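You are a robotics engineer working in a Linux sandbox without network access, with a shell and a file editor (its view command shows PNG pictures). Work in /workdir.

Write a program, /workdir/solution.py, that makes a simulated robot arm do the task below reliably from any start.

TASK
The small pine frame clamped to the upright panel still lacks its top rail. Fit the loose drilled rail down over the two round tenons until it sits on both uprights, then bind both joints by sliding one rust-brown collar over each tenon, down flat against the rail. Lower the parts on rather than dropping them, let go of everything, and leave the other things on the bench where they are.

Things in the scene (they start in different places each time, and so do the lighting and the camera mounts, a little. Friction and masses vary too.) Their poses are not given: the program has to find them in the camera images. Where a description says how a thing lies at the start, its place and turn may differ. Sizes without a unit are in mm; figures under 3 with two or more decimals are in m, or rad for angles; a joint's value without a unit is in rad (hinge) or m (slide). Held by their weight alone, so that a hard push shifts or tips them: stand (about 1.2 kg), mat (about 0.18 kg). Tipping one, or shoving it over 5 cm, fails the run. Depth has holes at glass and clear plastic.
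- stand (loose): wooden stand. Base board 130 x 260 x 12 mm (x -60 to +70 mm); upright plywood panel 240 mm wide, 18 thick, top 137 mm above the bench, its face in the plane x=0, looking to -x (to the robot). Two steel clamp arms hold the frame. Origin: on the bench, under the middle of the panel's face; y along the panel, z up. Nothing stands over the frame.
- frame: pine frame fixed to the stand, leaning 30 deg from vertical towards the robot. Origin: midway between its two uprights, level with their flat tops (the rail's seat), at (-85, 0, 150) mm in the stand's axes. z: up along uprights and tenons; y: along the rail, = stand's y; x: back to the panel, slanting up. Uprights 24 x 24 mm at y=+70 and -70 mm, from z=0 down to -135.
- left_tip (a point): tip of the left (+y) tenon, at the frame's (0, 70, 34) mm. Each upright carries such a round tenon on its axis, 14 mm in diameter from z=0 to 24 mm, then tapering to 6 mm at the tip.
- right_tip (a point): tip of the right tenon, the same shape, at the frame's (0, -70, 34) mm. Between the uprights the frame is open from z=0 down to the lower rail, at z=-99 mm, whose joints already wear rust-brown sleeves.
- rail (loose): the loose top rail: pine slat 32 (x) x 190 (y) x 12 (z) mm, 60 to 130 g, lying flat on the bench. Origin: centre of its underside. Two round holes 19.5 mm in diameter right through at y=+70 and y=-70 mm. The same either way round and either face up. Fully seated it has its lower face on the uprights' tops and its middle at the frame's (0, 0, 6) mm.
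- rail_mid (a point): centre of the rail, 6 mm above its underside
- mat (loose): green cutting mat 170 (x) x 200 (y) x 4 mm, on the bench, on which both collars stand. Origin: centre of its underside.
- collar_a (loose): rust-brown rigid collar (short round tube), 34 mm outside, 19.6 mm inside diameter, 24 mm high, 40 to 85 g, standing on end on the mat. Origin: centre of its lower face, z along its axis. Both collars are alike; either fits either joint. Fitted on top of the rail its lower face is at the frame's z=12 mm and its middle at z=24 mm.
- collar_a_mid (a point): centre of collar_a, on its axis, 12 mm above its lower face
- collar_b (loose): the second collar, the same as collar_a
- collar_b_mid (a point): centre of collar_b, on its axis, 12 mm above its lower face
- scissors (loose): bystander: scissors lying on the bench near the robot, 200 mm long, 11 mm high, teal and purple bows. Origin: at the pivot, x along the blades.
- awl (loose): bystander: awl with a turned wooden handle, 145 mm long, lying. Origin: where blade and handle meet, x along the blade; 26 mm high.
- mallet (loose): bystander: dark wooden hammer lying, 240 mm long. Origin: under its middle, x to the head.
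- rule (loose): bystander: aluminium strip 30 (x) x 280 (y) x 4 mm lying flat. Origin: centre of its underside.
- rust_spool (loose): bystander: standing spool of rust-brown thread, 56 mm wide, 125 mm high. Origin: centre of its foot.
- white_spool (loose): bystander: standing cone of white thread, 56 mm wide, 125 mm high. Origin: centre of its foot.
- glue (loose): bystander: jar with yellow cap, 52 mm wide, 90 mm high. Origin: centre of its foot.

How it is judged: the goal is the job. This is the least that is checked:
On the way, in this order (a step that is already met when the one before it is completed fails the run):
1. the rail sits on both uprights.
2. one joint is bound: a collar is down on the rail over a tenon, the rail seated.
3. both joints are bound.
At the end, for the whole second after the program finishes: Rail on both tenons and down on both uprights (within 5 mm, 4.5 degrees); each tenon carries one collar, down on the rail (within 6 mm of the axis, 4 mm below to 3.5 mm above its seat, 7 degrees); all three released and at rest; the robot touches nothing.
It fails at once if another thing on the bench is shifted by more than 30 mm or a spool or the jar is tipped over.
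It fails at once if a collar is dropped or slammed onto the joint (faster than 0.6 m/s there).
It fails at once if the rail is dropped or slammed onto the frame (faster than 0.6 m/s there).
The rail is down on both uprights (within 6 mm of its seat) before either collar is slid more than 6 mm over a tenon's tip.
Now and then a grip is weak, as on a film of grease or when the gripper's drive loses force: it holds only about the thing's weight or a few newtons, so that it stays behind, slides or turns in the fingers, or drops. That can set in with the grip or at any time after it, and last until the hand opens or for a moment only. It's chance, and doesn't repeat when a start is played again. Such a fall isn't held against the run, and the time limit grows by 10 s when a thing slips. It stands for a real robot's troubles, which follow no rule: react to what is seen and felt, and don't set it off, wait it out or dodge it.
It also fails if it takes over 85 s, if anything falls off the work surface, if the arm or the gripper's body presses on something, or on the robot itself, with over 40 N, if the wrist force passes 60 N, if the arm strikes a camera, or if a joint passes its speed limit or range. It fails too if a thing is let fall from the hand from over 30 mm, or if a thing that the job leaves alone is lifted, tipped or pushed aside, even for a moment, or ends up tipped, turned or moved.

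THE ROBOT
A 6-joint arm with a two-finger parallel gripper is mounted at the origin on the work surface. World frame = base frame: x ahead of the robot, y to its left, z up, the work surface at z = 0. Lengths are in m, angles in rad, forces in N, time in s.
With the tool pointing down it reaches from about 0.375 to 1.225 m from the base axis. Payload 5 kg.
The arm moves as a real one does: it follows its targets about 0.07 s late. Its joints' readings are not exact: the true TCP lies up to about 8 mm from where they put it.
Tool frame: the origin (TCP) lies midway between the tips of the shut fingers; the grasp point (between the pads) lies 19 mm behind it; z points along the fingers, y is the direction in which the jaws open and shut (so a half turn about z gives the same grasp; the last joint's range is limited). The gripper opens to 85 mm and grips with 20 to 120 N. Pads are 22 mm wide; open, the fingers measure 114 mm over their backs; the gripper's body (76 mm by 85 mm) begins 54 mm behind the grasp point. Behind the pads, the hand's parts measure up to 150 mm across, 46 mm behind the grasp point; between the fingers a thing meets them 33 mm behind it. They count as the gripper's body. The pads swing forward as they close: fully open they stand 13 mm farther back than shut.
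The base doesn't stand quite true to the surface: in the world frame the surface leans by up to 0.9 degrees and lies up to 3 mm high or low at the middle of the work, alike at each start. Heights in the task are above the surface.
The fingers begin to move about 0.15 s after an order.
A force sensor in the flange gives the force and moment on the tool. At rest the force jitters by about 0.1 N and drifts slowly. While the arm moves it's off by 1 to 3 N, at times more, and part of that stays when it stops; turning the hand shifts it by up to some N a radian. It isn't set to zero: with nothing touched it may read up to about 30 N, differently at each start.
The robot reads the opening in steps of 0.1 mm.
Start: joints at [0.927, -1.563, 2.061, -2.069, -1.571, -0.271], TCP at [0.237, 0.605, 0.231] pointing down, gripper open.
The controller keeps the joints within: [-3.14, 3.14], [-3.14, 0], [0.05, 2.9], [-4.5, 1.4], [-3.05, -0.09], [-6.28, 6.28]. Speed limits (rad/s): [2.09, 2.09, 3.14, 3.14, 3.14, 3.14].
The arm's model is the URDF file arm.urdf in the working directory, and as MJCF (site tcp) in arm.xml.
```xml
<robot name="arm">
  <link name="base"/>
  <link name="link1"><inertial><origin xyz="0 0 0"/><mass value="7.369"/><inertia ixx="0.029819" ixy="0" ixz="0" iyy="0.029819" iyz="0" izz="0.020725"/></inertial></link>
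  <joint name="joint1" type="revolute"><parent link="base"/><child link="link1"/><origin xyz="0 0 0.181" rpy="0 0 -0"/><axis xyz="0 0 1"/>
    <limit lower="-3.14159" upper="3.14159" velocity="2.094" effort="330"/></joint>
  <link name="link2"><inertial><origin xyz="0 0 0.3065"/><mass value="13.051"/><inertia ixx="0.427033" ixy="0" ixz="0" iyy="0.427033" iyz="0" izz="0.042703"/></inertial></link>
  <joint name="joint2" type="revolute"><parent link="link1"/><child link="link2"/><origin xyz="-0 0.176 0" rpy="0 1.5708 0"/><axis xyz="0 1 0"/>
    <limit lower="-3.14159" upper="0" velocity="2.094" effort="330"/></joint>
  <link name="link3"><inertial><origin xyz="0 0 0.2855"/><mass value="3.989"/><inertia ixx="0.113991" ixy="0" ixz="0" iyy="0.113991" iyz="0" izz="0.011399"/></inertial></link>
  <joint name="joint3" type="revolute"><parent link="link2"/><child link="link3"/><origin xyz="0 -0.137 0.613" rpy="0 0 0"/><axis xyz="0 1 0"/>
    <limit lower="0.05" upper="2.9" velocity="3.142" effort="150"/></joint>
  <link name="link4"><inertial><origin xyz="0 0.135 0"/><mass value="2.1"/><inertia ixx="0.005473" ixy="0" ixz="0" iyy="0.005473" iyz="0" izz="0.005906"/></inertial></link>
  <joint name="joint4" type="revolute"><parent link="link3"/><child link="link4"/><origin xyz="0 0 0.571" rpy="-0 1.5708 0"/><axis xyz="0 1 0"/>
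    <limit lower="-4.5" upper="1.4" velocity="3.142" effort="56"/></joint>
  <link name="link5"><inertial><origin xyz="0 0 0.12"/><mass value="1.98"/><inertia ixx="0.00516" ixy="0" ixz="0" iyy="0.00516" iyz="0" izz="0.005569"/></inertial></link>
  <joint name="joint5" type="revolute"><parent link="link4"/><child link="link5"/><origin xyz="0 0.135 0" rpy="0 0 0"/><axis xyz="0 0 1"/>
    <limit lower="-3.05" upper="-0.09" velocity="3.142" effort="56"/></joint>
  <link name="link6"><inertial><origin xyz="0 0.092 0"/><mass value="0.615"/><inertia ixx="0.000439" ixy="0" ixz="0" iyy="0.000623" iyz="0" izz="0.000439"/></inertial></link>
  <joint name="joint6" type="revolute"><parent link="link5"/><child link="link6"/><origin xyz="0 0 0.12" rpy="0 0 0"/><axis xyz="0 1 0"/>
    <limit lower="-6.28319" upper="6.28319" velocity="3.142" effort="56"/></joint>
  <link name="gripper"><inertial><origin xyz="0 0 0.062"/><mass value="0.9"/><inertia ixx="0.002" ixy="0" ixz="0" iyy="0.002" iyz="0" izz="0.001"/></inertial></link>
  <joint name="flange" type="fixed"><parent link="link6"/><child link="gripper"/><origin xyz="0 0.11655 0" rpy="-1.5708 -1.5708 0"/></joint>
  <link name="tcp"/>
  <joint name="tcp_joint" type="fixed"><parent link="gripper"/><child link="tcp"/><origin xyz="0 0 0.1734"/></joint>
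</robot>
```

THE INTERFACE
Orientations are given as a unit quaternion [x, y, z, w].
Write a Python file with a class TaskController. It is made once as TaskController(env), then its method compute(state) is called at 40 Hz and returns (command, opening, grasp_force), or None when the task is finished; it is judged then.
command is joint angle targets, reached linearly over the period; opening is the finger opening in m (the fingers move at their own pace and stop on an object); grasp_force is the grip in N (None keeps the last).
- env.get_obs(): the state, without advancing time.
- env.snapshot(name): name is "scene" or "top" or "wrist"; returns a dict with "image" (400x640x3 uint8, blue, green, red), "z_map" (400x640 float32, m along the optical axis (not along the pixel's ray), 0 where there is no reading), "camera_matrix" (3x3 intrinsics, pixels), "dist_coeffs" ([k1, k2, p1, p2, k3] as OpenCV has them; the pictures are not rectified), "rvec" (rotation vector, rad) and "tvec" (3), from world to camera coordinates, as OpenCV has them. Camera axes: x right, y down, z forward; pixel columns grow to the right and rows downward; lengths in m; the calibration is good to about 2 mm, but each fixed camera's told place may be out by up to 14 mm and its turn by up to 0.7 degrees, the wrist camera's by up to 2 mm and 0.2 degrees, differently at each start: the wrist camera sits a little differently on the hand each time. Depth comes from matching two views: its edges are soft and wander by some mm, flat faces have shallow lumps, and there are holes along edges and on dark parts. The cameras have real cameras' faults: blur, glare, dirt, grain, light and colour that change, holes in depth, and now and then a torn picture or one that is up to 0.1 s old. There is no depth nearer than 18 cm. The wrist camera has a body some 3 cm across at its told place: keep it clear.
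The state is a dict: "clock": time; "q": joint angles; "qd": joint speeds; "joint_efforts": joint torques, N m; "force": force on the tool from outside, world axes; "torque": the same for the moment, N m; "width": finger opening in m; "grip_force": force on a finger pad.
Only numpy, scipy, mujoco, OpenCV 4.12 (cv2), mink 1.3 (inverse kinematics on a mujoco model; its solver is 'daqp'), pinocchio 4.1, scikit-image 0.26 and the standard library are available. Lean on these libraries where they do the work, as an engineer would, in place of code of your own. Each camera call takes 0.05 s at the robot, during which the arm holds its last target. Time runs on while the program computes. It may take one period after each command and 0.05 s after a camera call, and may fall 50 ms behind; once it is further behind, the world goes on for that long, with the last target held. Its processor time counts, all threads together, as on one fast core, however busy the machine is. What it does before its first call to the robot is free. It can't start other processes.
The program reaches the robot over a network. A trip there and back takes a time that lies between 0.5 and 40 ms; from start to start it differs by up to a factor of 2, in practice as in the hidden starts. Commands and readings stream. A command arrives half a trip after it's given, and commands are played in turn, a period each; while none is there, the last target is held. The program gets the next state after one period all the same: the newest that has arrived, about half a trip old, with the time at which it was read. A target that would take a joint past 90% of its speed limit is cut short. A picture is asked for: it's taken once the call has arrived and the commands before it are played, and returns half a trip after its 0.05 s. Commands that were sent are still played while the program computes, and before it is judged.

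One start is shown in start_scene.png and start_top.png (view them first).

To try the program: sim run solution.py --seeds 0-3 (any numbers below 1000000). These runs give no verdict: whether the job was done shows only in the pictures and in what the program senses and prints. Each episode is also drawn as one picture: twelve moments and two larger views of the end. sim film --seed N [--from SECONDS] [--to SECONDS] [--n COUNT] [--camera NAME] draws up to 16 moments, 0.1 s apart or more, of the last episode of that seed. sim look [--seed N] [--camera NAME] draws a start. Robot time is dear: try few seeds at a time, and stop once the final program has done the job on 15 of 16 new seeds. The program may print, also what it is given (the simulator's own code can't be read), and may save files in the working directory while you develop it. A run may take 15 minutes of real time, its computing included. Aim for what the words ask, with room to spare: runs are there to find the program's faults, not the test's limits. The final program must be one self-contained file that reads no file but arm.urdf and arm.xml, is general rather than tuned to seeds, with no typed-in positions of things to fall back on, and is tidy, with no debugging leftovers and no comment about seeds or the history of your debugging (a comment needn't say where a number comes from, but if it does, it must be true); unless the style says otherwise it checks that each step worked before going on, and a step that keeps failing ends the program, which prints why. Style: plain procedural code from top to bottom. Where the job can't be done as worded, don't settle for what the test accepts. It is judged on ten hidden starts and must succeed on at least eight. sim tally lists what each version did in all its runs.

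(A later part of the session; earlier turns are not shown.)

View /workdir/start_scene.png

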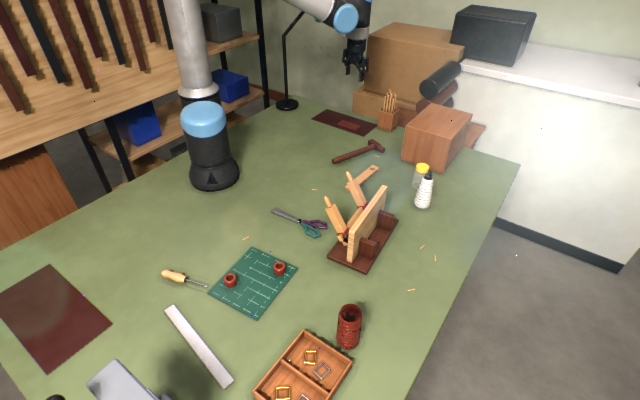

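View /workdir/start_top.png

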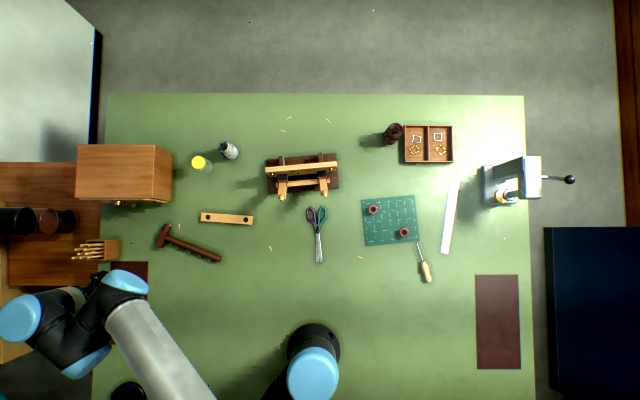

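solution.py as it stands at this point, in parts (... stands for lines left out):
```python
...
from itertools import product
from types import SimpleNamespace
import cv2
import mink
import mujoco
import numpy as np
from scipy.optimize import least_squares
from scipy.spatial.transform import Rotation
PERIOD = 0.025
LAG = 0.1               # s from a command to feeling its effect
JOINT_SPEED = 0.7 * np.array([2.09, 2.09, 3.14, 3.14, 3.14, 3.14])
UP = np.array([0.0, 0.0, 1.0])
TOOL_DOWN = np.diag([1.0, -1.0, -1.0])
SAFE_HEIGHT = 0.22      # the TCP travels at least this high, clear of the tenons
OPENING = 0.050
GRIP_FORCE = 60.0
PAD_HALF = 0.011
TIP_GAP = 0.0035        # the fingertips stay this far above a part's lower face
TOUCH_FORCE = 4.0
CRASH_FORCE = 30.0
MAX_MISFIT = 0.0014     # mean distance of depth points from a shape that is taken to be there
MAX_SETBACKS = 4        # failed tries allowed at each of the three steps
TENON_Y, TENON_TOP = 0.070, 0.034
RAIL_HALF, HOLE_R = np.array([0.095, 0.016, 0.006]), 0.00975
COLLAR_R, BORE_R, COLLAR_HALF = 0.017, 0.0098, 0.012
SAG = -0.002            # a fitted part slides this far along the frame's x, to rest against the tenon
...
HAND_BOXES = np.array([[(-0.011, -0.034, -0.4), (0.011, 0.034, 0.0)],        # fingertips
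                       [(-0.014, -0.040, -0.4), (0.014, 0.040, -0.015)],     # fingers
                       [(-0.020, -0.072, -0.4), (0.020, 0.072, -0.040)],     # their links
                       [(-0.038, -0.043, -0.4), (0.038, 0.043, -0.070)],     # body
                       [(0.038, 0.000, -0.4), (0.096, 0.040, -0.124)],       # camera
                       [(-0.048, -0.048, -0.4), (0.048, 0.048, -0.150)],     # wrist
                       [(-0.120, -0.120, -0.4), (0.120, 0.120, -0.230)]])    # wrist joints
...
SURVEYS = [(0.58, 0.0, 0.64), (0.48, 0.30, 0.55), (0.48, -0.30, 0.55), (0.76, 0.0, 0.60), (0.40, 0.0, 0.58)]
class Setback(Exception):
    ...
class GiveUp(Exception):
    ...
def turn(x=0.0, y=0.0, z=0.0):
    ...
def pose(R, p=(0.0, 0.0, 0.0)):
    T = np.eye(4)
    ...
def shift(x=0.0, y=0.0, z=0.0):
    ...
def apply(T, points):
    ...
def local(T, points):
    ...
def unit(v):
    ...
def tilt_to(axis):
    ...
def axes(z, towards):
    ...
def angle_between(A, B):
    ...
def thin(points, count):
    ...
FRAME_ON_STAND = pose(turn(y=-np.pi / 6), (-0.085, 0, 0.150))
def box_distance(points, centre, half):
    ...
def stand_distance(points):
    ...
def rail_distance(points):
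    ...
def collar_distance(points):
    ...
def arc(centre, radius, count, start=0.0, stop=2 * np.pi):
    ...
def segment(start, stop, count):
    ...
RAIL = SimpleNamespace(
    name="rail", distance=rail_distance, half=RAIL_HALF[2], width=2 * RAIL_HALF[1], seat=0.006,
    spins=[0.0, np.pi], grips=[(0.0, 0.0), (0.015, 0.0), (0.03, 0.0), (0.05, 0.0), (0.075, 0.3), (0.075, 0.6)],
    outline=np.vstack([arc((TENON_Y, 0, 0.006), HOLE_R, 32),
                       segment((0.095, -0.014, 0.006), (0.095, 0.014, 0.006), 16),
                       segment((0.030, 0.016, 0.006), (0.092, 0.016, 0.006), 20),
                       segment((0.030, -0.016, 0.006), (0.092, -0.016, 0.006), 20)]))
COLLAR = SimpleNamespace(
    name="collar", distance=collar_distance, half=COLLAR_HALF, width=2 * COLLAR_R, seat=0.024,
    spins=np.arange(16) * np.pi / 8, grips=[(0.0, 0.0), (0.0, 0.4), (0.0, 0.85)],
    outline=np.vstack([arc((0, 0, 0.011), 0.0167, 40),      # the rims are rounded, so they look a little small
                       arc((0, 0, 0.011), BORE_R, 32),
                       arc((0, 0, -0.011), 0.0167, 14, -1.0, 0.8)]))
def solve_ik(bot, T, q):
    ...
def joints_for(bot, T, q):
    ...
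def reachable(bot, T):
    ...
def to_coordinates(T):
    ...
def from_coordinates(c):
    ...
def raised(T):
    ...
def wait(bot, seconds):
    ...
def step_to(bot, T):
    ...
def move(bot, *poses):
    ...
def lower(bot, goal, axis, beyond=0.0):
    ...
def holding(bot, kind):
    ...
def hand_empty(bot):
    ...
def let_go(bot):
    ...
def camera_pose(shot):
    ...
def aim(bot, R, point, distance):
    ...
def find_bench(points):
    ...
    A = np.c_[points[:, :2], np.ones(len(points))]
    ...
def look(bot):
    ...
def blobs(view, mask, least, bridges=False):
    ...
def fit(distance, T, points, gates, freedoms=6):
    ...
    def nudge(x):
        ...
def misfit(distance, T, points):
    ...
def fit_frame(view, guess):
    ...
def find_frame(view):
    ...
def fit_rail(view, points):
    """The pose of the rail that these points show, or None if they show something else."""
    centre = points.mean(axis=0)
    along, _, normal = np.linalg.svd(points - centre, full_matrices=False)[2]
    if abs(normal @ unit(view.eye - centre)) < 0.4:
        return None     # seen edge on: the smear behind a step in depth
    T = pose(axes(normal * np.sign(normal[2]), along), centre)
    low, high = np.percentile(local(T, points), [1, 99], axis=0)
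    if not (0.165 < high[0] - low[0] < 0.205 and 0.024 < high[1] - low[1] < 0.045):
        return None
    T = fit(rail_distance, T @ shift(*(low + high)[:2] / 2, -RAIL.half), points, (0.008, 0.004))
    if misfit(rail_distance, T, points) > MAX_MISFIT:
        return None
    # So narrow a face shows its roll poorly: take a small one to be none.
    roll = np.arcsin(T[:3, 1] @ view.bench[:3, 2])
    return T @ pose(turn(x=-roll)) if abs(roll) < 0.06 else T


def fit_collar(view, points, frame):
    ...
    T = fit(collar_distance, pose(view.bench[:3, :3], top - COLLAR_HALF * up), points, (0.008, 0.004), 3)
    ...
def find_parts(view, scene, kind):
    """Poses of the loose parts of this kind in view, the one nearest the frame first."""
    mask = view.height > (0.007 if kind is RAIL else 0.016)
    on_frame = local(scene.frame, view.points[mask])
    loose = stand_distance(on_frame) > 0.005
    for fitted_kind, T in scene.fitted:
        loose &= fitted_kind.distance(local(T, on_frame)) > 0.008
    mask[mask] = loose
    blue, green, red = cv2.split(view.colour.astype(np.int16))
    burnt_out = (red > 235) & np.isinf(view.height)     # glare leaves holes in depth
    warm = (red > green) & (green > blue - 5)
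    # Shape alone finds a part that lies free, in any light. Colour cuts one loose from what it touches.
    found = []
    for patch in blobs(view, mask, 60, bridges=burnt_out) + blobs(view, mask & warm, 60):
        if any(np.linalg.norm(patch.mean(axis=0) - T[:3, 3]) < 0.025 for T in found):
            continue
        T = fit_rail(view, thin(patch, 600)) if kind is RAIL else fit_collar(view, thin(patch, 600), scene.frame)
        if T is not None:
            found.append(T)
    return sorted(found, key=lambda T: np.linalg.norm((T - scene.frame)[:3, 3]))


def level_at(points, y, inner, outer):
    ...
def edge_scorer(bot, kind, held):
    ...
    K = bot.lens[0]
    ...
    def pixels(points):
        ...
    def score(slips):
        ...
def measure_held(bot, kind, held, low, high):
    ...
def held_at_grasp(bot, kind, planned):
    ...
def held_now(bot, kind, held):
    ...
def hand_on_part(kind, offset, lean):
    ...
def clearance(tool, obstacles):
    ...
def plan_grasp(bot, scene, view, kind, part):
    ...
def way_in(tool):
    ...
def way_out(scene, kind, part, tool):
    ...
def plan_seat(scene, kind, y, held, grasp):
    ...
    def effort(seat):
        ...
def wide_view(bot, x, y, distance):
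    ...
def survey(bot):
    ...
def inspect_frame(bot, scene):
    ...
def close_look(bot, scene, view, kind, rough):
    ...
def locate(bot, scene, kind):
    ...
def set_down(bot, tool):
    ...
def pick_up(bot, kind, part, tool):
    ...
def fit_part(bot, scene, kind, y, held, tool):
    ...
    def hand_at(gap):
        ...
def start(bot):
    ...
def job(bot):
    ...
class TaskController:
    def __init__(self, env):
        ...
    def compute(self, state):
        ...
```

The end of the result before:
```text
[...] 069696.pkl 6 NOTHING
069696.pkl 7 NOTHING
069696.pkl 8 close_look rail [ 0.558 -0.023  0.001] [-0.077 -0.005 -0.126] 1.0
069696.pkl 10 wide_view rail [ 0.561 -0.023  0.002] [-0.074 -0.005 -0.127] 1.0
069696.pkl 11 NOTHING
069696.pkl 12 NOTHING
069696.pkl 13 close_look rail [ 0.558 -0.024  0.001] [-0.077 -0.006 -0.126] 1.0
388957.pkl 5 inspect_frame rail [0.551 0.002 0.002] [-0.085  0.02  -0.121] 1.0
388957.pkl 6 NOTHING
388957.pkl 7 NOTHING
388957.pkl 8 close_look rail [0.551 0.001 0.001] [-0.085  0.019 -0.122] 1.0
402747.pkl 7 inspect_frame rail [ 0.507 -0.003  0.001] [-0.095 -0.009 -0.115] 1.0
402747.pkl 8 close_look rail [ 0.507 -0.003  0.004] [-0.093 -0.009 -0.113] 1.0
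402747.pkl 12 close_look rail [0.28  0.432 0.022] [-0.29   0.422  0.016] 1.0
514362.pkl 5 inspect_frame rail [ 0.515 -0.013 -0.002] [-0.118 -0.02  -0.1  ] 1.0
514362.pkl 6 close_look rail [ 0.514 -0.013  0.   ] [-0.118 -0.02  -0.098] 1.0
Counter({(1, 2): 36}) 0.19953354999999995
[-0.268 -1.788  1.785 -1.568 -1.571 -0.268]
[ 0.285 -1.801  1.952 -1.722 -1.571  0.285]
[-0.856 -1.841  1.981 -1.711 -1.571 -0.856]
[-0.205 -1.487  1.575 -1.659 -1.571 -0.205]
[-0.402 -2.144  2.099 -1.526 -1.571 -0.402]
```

```bash
cd /workdir; python3 -m dev.off4 > dev/before.txt; python3 - <<'E'
s=open('/workdir/solution.py').read()
a='''    if misfit(rail_distance, T, points) > MAX_MISFIT:
        return None
'''
assert a in s
s=s.replace(a,'''    x, y, z = local(T, points).T
    over_holes = (np.hypot(np.abs(x) - TENON_Y, y) < 0.005) & (z > RAIL.half / 2)
    if misfit(rail_distance, T, points) > MAX_MISFIT or over_holes.mean() > 0.008:
        return None
''')
open('/workdir/solution.py','w').write(s)
E
OMP_NUM_THREADS=1 python3 -m dev.off4 > dev/after.txt; diff dev/before.txt dev/after.txt; sim run solution.py --seeds 2004
```

```text
2,3d1
< 426716.pkl 16 locate rail [0.352 0.423 0.019] [-0.296  0.373  0.019] 1.0
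< 931955.pkl 17 locate rail [0.342 0.445 0.021] [-0.165  0.439 -0.055] 0.99
6,7d3
< 787342.pkl 10 close_look rail [0.3   0.456 0.021] [-0.332  0.476  0.038] 0.99
< 787342.pkl 12 close_look rail [0.301 0.462 0.022] [-0.33   0.483  0.038] 0.96
21d16
< 244573.pkl 13 close_look rail [0.3   0.457 0.022] [-0.331  0.477  0.038] 0.97
75d69
< 402747.pkl 12 close_look rail [0.28  0.432 0.022] [-0.29   0.422  0.016] 1.0
78c72
< Counter({(1, 2): 36}) 0.21164784199999964
---
> Counter({(1, 2): 36}) 0.19539632999999945
seed 2004: ran (38.83 s, 0.13 s of it while the program computed)
  peaks (forces smoothed over 0.04 s; joint_speed as a share of its limit): {'wrist_N': 9.38, 'joint_speed': 0.71}
  printed:
    15.1 s: rail fitted
    26.3 s: collar fitted
    37.5 s: collar fitted
    Done: the rail is seated and both joints are bound.
seed 2004 drawn, picture: /workdir/pics/film_59_2004.png
1 run
```

```bash
cd /workdir; python3 - <<'E'
s=open('/workdir/solution.py').read()
a='''    loose = stand_distance(on_frame) > 0.005
'''
assert a in s
s=s.replace(a,'''    lower_rail = box_distance(on_frame, (0, 0, -0.105), (0.015, 0.095, 0.015))
    loose = np.minimum(stand_distance(on_frame), lower_rail) > 0.005
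''')
open('/workdir/solution.py','w').write(s)
E
OMP_NUM_THREADS=1 python3 -m dev.off4 > dev/after2.txt; diff dev/after.txt dev/after2.txt; sim run solution.py --seeds 3000-3007
```

```text
26d25
< 810123.pkl 2 inspect_frame rail [0.627 0.002 0.057] [ 0.008 -0.008 -0.104] 0.99
35a35
> 861966.pkl 7 wide_view rail [0.6   0.048 0.024] [-0.034  0.03  -0.121] -0.05
72c72
< Counter({(1, 2): 36}) 0.19539632999999945
---
> Counter({(1, 2): 36}) 0.19554685700000007
seed 3000: ran (40.81 s, 0.33 s of it while the program computed)
  peaks (forces smoothed over 0.04 s; joint_speed as a share of its limit): {'wrist_N': 8.68, 'joint_speed': 0.71}
  printed:
    17.7 s: rail fitted
    28.2 s: collar fitted
    39.5 s: collar fitted
    Done: the rail is seated and both joints are bound.
seed 3001: ran (39.89 s, 0.08 s of it while the program computed)
  peaks (forces smoothed over 0.04 s; joint_speed as a share of its limit): {'wrist_N': 10.14, 'joint_speed': 0.71}
  printed:
    14.9 s: rail fitted
    26.5 s: collar fitted
    38.5 s: collar fitted
    Done: the rail is seated and both joints are bound.
seed 3002: ran (39.22 s, 0.09 s of it while the program computed)
  peaks (forces smoothed over 0.04 s; joint_speed as a share of its limit): {'wrist_N': 10.24, 'joint_speed': 0.71}
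  printed:
    14.8 s: rail fitted
    26.3 s: collar fitted
    37.9 s: collar fitted
    Done: the rail is seated and both joints are bound.
seed 3003: ran (39.04 s, 0.07 s of it while the program computed)
  peaks (forces smoothed over 0.04 s; joint_speed as a share of its limit): {'wrist_N': 9.57, 'joint_speed': 0.71}
  printed:
    15.3 s: rail fitted
    26.4 s: collar fitted
    37.7 s: collar fitted
    Done: the rail is seated and both joints are bound.
seed 3004: ran (39.38 s, 0.17 s of it while the program computed)
  peaks (forces smoothed over 0.04 s; joint_speed as a share of its limit): {'wrist_N': 9.15, 'joint_speed': 0.71}
  printed:
    15.4 s: rail fitted
    26.7 s: collar fitted
    38.0 s: collar fitted
    Done: the rail is seated and both joints are bound.
seed 3005: ran (41.58 s, 0.2 s of it while the program computed)
  peaks (forces smoothed over 0.04 s; joint_speed as a share of its limit): {'wrist_N': 10.43, 'joint_speed': 0.71}
  printed:
    18.1 s: rail fitted
    28.9 s: collar fitted
    40.2 s: collar fitted
    Done: the rail is seated and both joints are bound.
seed 3006: ran (41.19 s, 0.1 s of it while the program computed)
  peaks (forces smoothed over 0.04 s; joint_speed as a share of its limit): {'wrist_N': 9.24, 'joint_speed': 0.71}
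  printed:
    18.1 s: rail fitted
    28.7 s: collar fitted
    39.8 s: collar fitted
    Done: the rail is seated and both joints are bound.
seed 3007: ran (38.74 s, 0.24 s of it while the program computed)
  peaks (forces smoothed over 0.04 s; joint_speed as a share of its limit): {'wrist_N': 10.03, 'joint_speed': 0.71}
  printed:
    14.6 s: rail fitted
    25.3 s: collar fitted
    37.4 s: collar fitted
    Done: the rail is seated and both joints are bound.
seed 3000 drawn, picture: /workdir/pics/film_67_3000.png
seed 3001 drawn, picture: /workdir/pics/film_67_3001.png
seed 3002 drawn, picture: /workdir/pics/film_67_3002.png
seed 3003 drawn, picture: /workdir/pics/film_67_3003.png
seed 3004 drawn, picture: /workdir/pics/film_67_3004.png
seed 3005 drawn, picture: /workdir/pics/film_67_3005.png
seed 3006 drawn, picture: /workdir/pics/film_67_3006.png
seed 3007 drawn, picture: /workdir/pics/film_67_3007.png
8 run
```

```bash
cd /workdir; sim film --seed 3005 --from 1.5 --to 17 --n 16 --camera wrist; sim run solution.py --seeds 3008-3015
```

```text
picture: /workdir/pics/part_3_3005.png
seed 3008: ran (38.06 s, 0.08 s of it while the program computed)
  peaks (forces smoothed over 0.04 s; joint_speed as a share of its limit): {'wrist_N': 10.17, 'joint_speed': 0.71}
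  printed:
    14.9 s: rail fitted
    25.9 s: collar fitted
    36.7 s: collar fitted
    Done: the rail is seated and both joints are bound.
seed 3009: ran (37.98 s, 0.12 s of it while the program computed)
  peaks (forces smoothed over 0.04 s; joint_speed as a share of its limit): {'wrist_N': 9.04, 'joint_speed': 0.71}
  printed:
    15.0 s: rail fitted
    25.5 s: collar fitted
    36.6 s: collar fitted
    Done: the rail is seated and both joints are bound.
seed 3010: ran (38.92 s, 0.12 s of it while the program computed)
  peaks (forces smoothed over 0.04 s; joint_speed as a share of its limit): {'wrist_N': 9.47, 'joint_speed': 0.71}
  printed:
    16.1 s: rail fitted
    26.4 s: collar fitted
    37.6 s: collar fitted
    Done: the rail is seated and both joints are bound.
seed 3011: ran (58.53 s, 0.17 s of it while the program computed)
  peaks (forces smoothed over 0.04 s; joint_speed as a share of its limit): {'wrist_N': 9.92, 'joint_speed': 0.71}
  printed:
    12.3 s: the grip on the rail went weak
    18.3 s: the rail stayed behind
    28.9 s: rail fitted
    35.7 s: the collar stayed behind
    46.1 s: collar fitted
    57.2 s: collar fitted
    Done: the rail is seated and both joints are bound.
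seed 3012: ran (39.13 s, 0.07 s of it while the program computed)
  peaks (forces smoothed over 0.04 s; joint_speed as a share of its limit): {'wrist_N': 10.79, 'joint_speed': 0.71}
  printed:
    14.9 s: rail fitted
    26.3 s: collar fitted
    37.8 s: collar fitted
    Done: the rail is seated and both joints are bound.
seed 3013: ran (38.81 s, 0.13 s of it while the program computed)
  peaks (forces smoothed over 0.04 s; joint_speed as a share of its limit): {'wrist_N': 9.2, 'joint_speed': 0.71}
  printed:
    15.6 s: rail fitted
    26.6 s: collar fitted
    37.5 s: collar fitted
    Done: the rail is seated and both joints are bound.
seed 3014: ran (39.33 s, 0.21 s of it while the program computed)
  peaks (forces smoothed over 0.04 s; joint_speed as a share of its limit): {'wrist_N': 10.04, 'joint_speed': 0.71}
  printed:
    15.1 s: rail fitted
    26.5 s: collar fitted
    38.0 s: collar fitted
    Done: the rail is seated and both joints are bound.
seed 3015: ran (44.95 s, 0.06 s of it while the program computed)
  peaks (forces smoothed over 0.04 s; joint_speed as a share of its limit): {'wrist_N': 8.81, 'joint_speed': 0.71}
  printed:
    21.5 s: rail fitted
    32.4 s: collar fitted
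    43.6 s: collar fitted
    Done: the rail is seated and both joints are bound.
seed 3008 drawn, picture: /workdir/pics/film_75_3008.png
seed 3009 drawn, picture: /workdir/pics/film_75_3009.png
seed 3010 drawn, picture: /workdir/pics/film_75_3010.png
seed 3011 drawn, picture: /workdir/pics/film_75_3011.png
seed 3012 drawn, picture: /workdir/pics/film_75_3012.png
seed 3013 drawn, picture: /workdir/pics/film_75_3013.png
seed 3014 drawn, picture: /workdir/pics/film_75_3014.png
seed 3015 drawn, picture: /workdir/pics/film_75_3015.png
8 run
```

```bash
cd /workdir; sim film --seed 3015 --from 1.5 --to 17 --n 16 --camera wrist; python3 - <<'E'
import cv2,glob,numpy as np
A=[];B=[]
for sd in range(3000,3016):
    im=cv2.imread(glob.glob(f'pics/film_*_{sd}.png')[0])
    w=im[675:975,190:410].copy(); cv2.putText(w,str(sd),(2,295),0,.6,(0,255,255),2); A.append(w)
    a,b=im[:225,:300],im[450:675,900:1200]
    d=np.clip(cv2.absdiff(cv2.GaussianBlur(a,(3,3),0),cv2.GaussianBlur(b,(3,3),0)).max(2).astype(int)*3,0,255).astype(np.uint8)
    o=(b*.5).astype(np.uint8); o[...,2]=np.maximum(o[...,2],d); B.append(cv2.resize(o,None,fx=1.5,fy=1.5))
cv2.imwrite('m.png',np.vstack([np.hstack(A[i:i+8]) for i in (0,8)]))
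cv2.imwrite('m2.png',np.vstack([np.hstack(B[i:i+4]) for i in range(0,16,4)]))
cv2.imwrite('t.png',np.hstack([cv2.imread(glob.glob(f'pics/part_*_{s}.png')[0]) for s in (3005,3015)]))
E
sim tally solution.py
```

View /workdir/m.png

View /workdir/m2.png

View /workdir/t.png

```text
picture: /workdir/pics/part_4_3015.png
versions 1-5: 19 runs
version 6, dev/recdrop.py: 4 runs, on seeds 20-23; peak wrist force 42 N, highest fall 15 mm, largest shift of a thing to be left alone 0 mm
version 7, dev/recdrop.py: 4 runs, on seeds 24-27; peak wrist force 11 N, highest fall 179 mm, largest shift of a thing to be left alone 0 mm
version 8, dev/reclay.py: 2 runs, on seeds 24-25; peak wrist force 10 N, highest fall 0 mm, largest shift of a thing to be left alone 0 mm
version 9, dev/recdrop.py: 4 runs, on seeds 28-31; peak wrist force 10 N, highest fall 187 mm, largest shift of a thing to be left alone 2 mm
version 10, dev/recdrop.py: 4 runs, on seeds 29-32; peak wrist force 11 N, highest fall 145 mm, largest shift of a thing to be left alone 0 mm
version 11, dev/recdrop.py: 3 runs, on seeds 30-32; peak wrist force 11 N, highest fall 136 mm, largest shift of a thing to be left alone 0 mm
version 12, solution.py: 8 runs, on seeds 1000-1007; peak wrist force 11 N, highest fall 0 mm, largest shift of a thing to be left alone 0 mm
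version 13, dev/recs.py: 1 runs, on seeds 1004; peak wrist force 2 N, highest fall 0 mm, largest shift of a thing to be left alone 0 mm
version 14, solution.py: 8 runs, on seeds 2000-2007; peak wrist force 10 N, highest fall 0 mm, largest shift of a thing to be left alone 0 mm
version 15, dev/rec.py: 1 runs, on seeds 2004; peak wrist force 11 N, highest fall 0 mm, largest shift of a thing to be left alone 0 mm
version 16, solution.py: 1 runs, on seeds 2004; peak wrist force 9 N, highest fall 0 mm, largest shift of a thing to be left alone 0 mm
version 17, solution.py as it stands: 16 runs, on seeds 3000-3015; peak wrist force 11 N, highest fall 0 mm, largest shift of a thing to be left alone 0 mm
```

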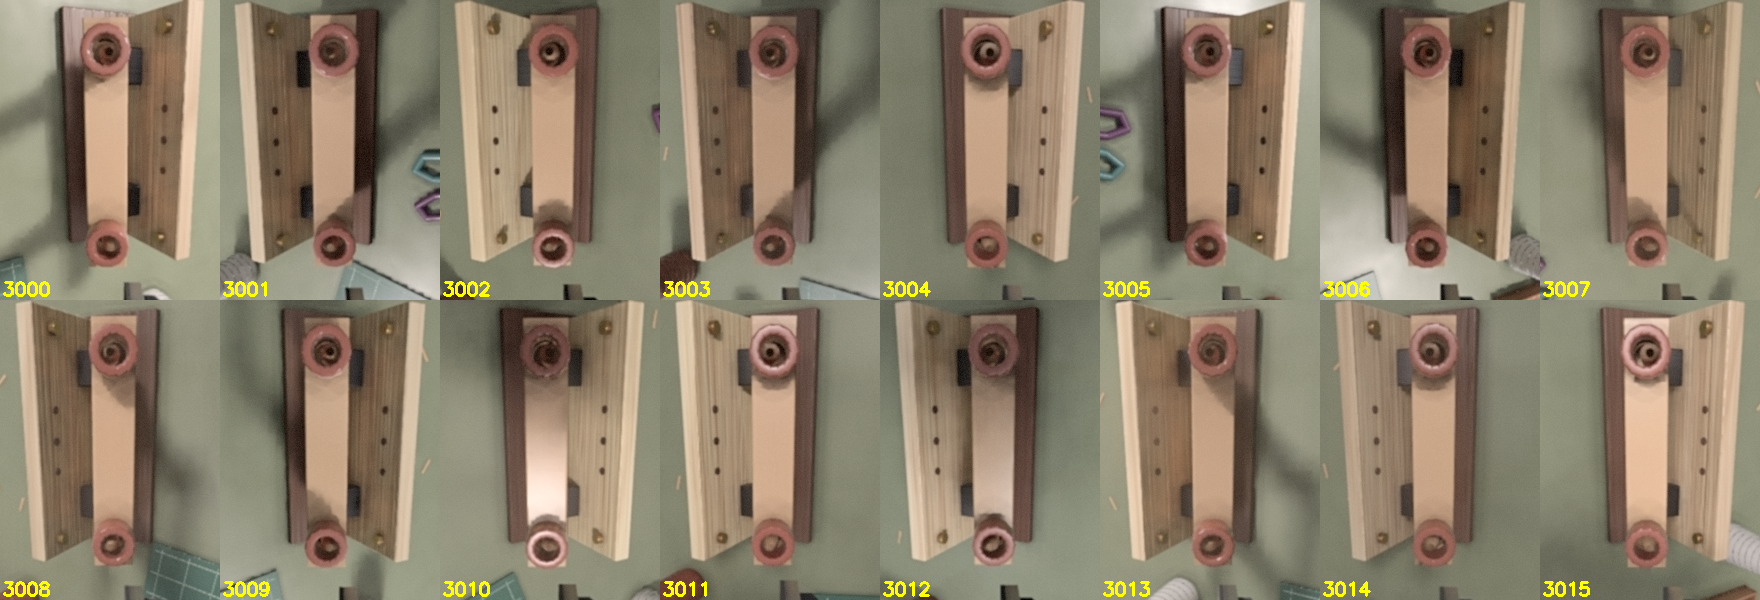

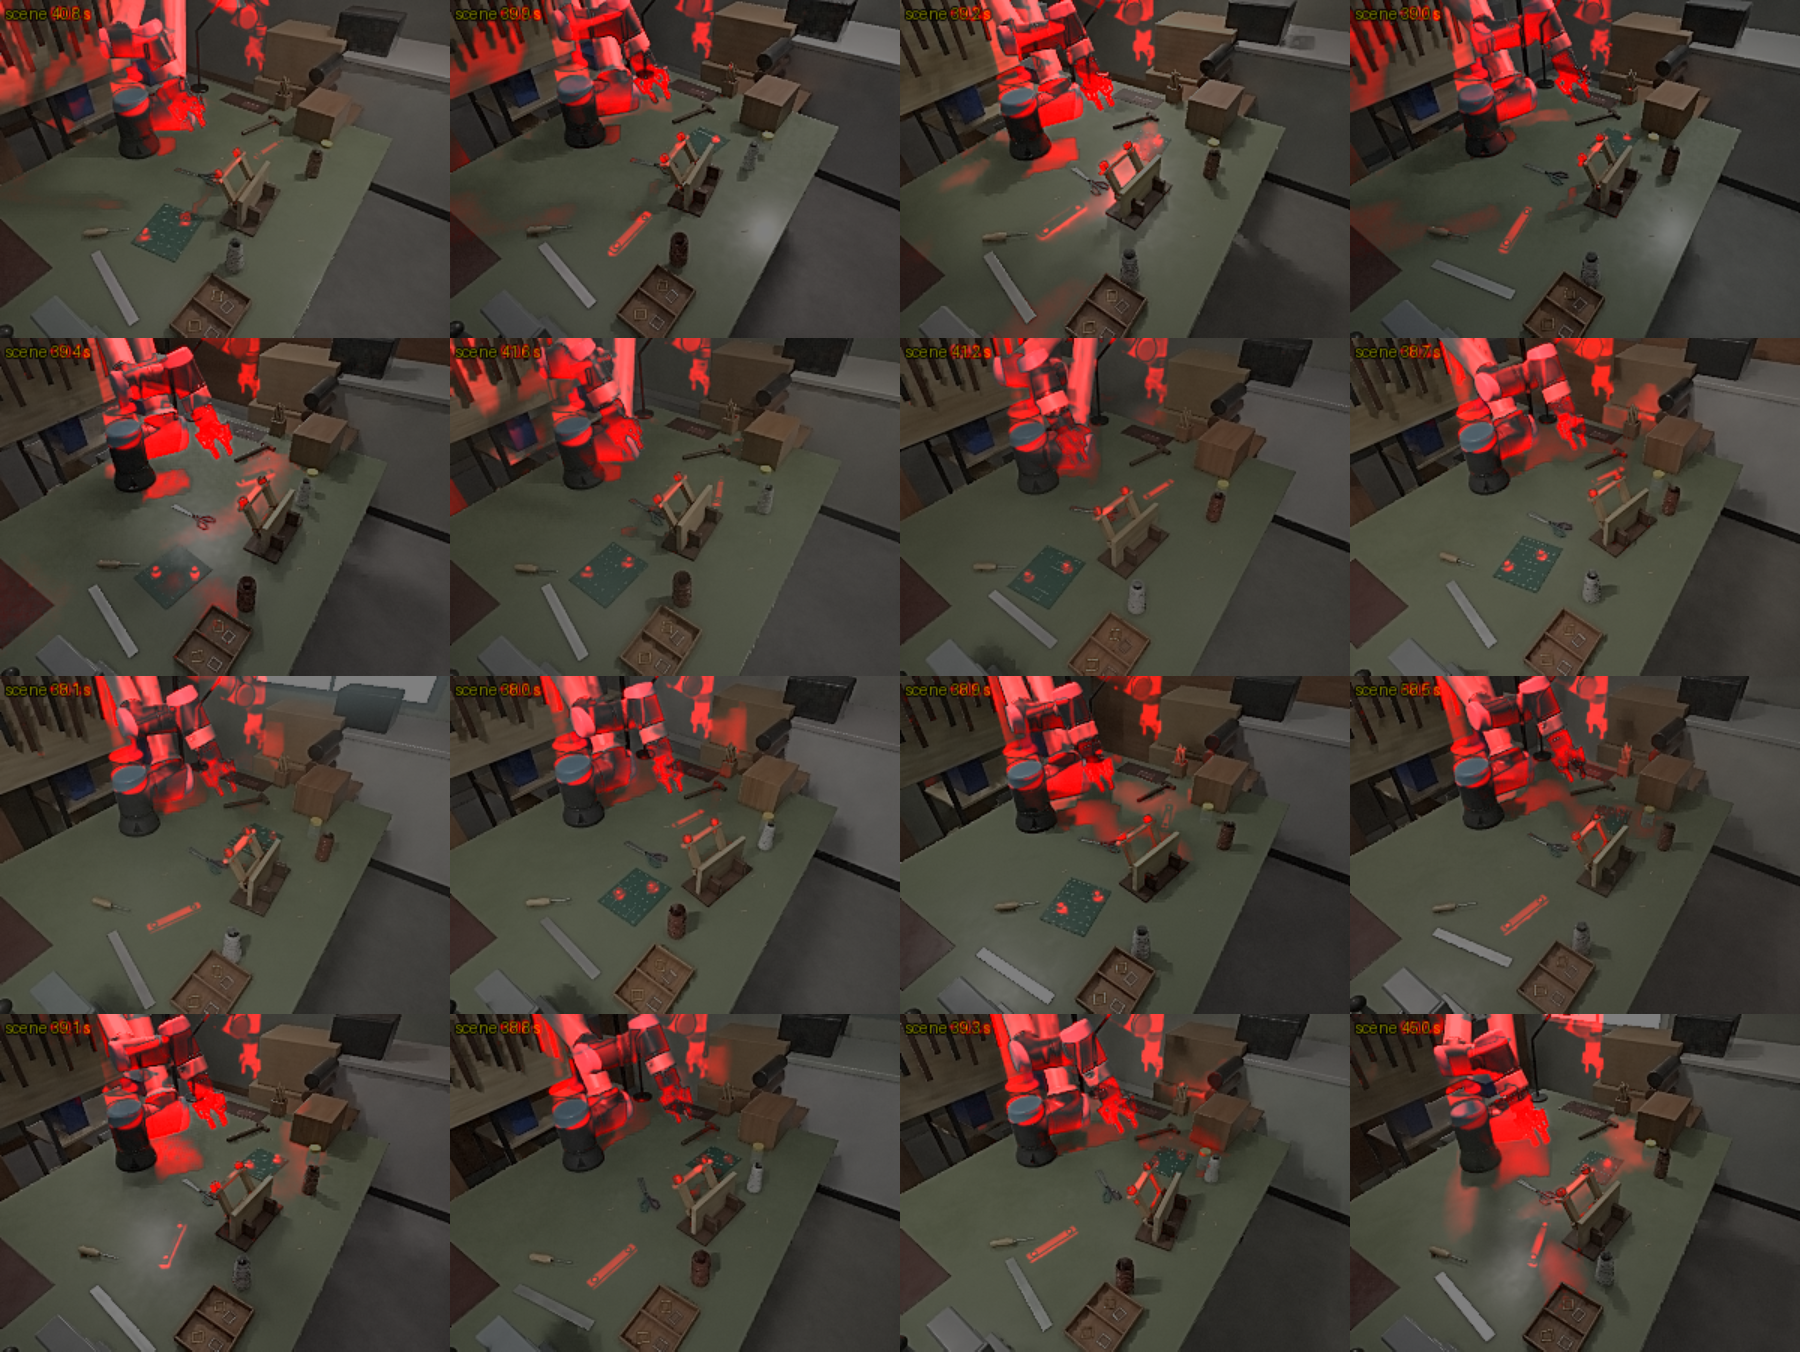

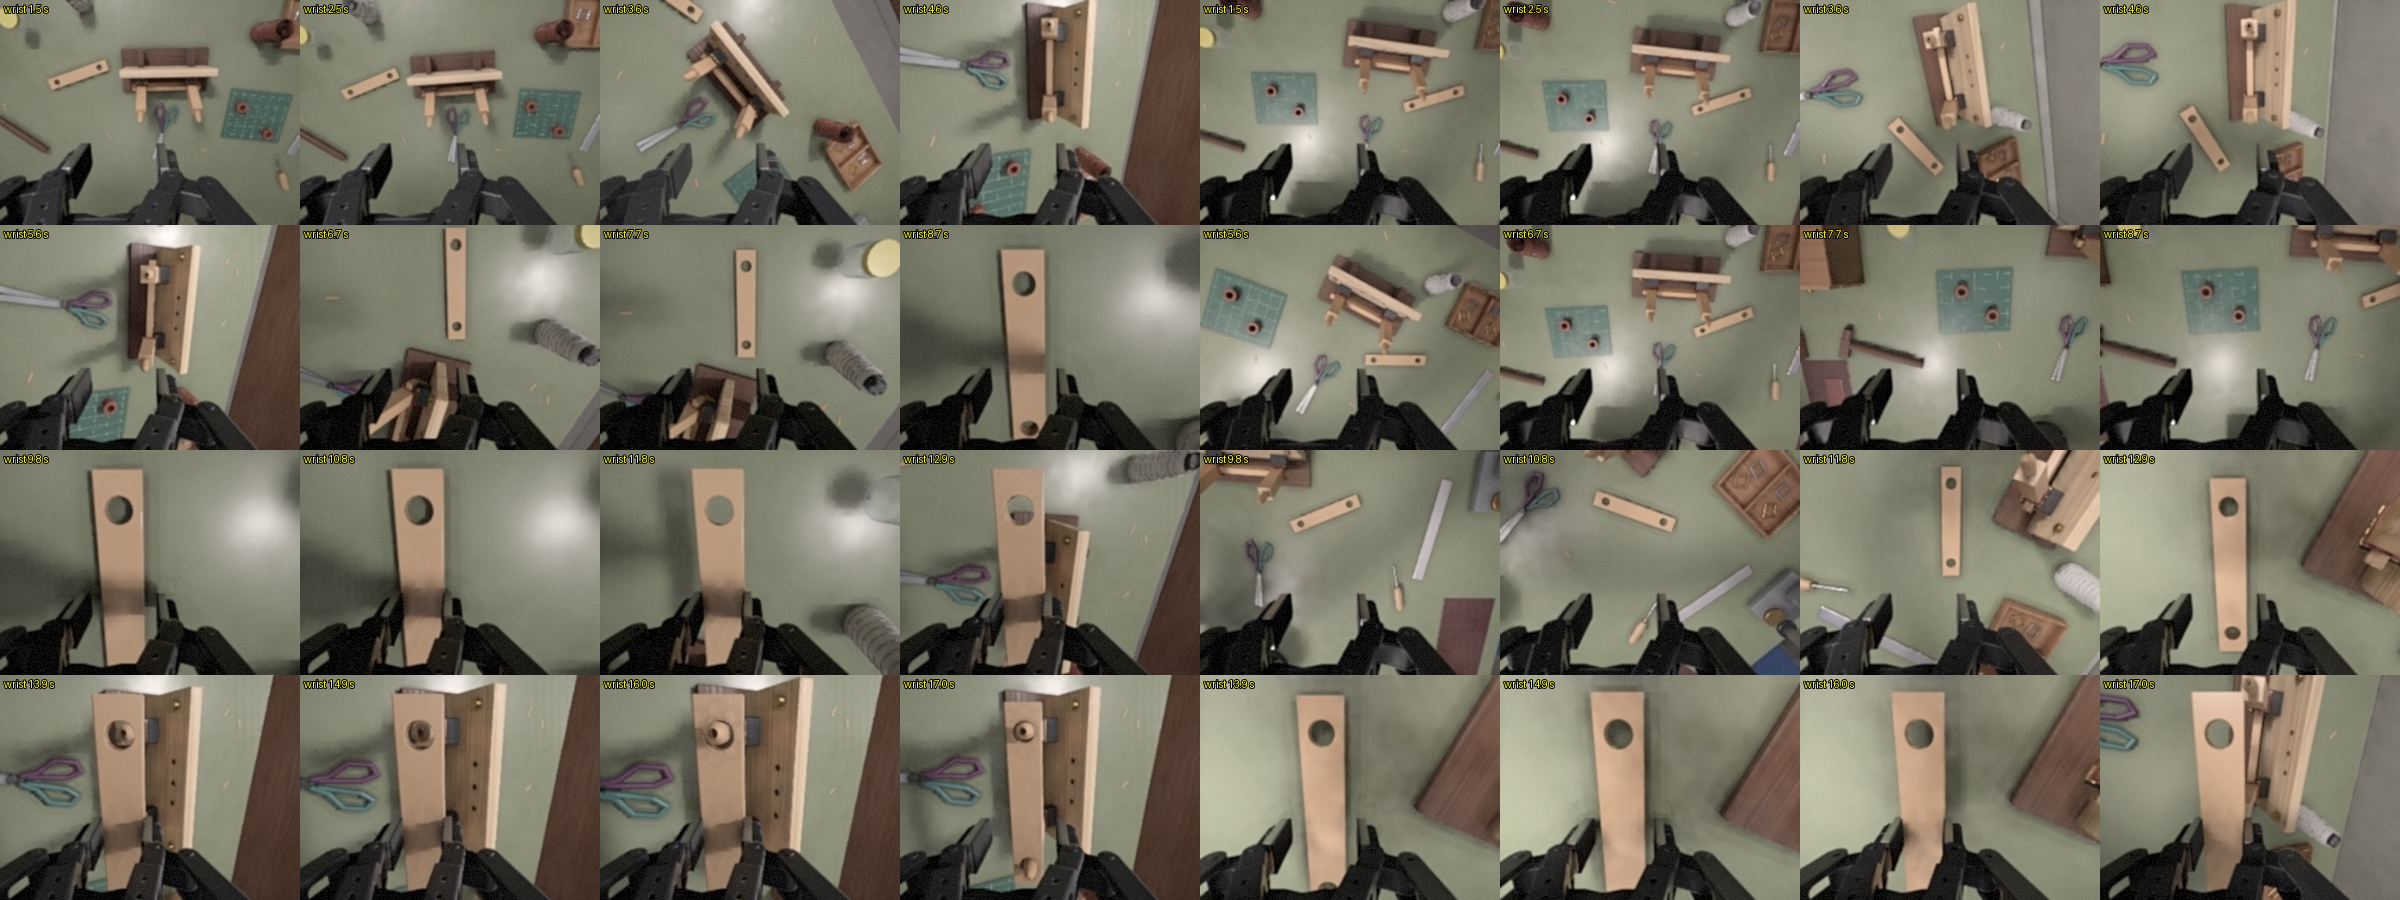

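```bash
cd /workdir; rm -rf data __pycache__ m.png m2.png t.png t2.png; python3 - <<'E'
import ast,re
s=open('solution.py').read(); t=ast.parse(s)
names=[n.name for n in t.body if isinstance(n,(ast.FunctionDef,ast.ClassDef))]+[x.id for n in t.body if isinstance(n,ast.Assign) for y in n.targets for x in ast.walk(y) if isinstance(x,ast.Name)]
print('unused:',[n for n in names if len(re.findall(r'\b'+n+r'\b',s))<2], len(s.splitlines()),'lines')
E
grep -n -i "seed\|debug\|pickle\|open(" solution.py; sim tally solution.py | tail -1
```

```text
unused: ['TaskController'] 793 lines
version 17, solution.py as it stands: 16 runs, on seeds 3000-3015; peak wrist force 11 N, highest fall 0 mm, largest shift of a thing to be left alone 0 mm
```

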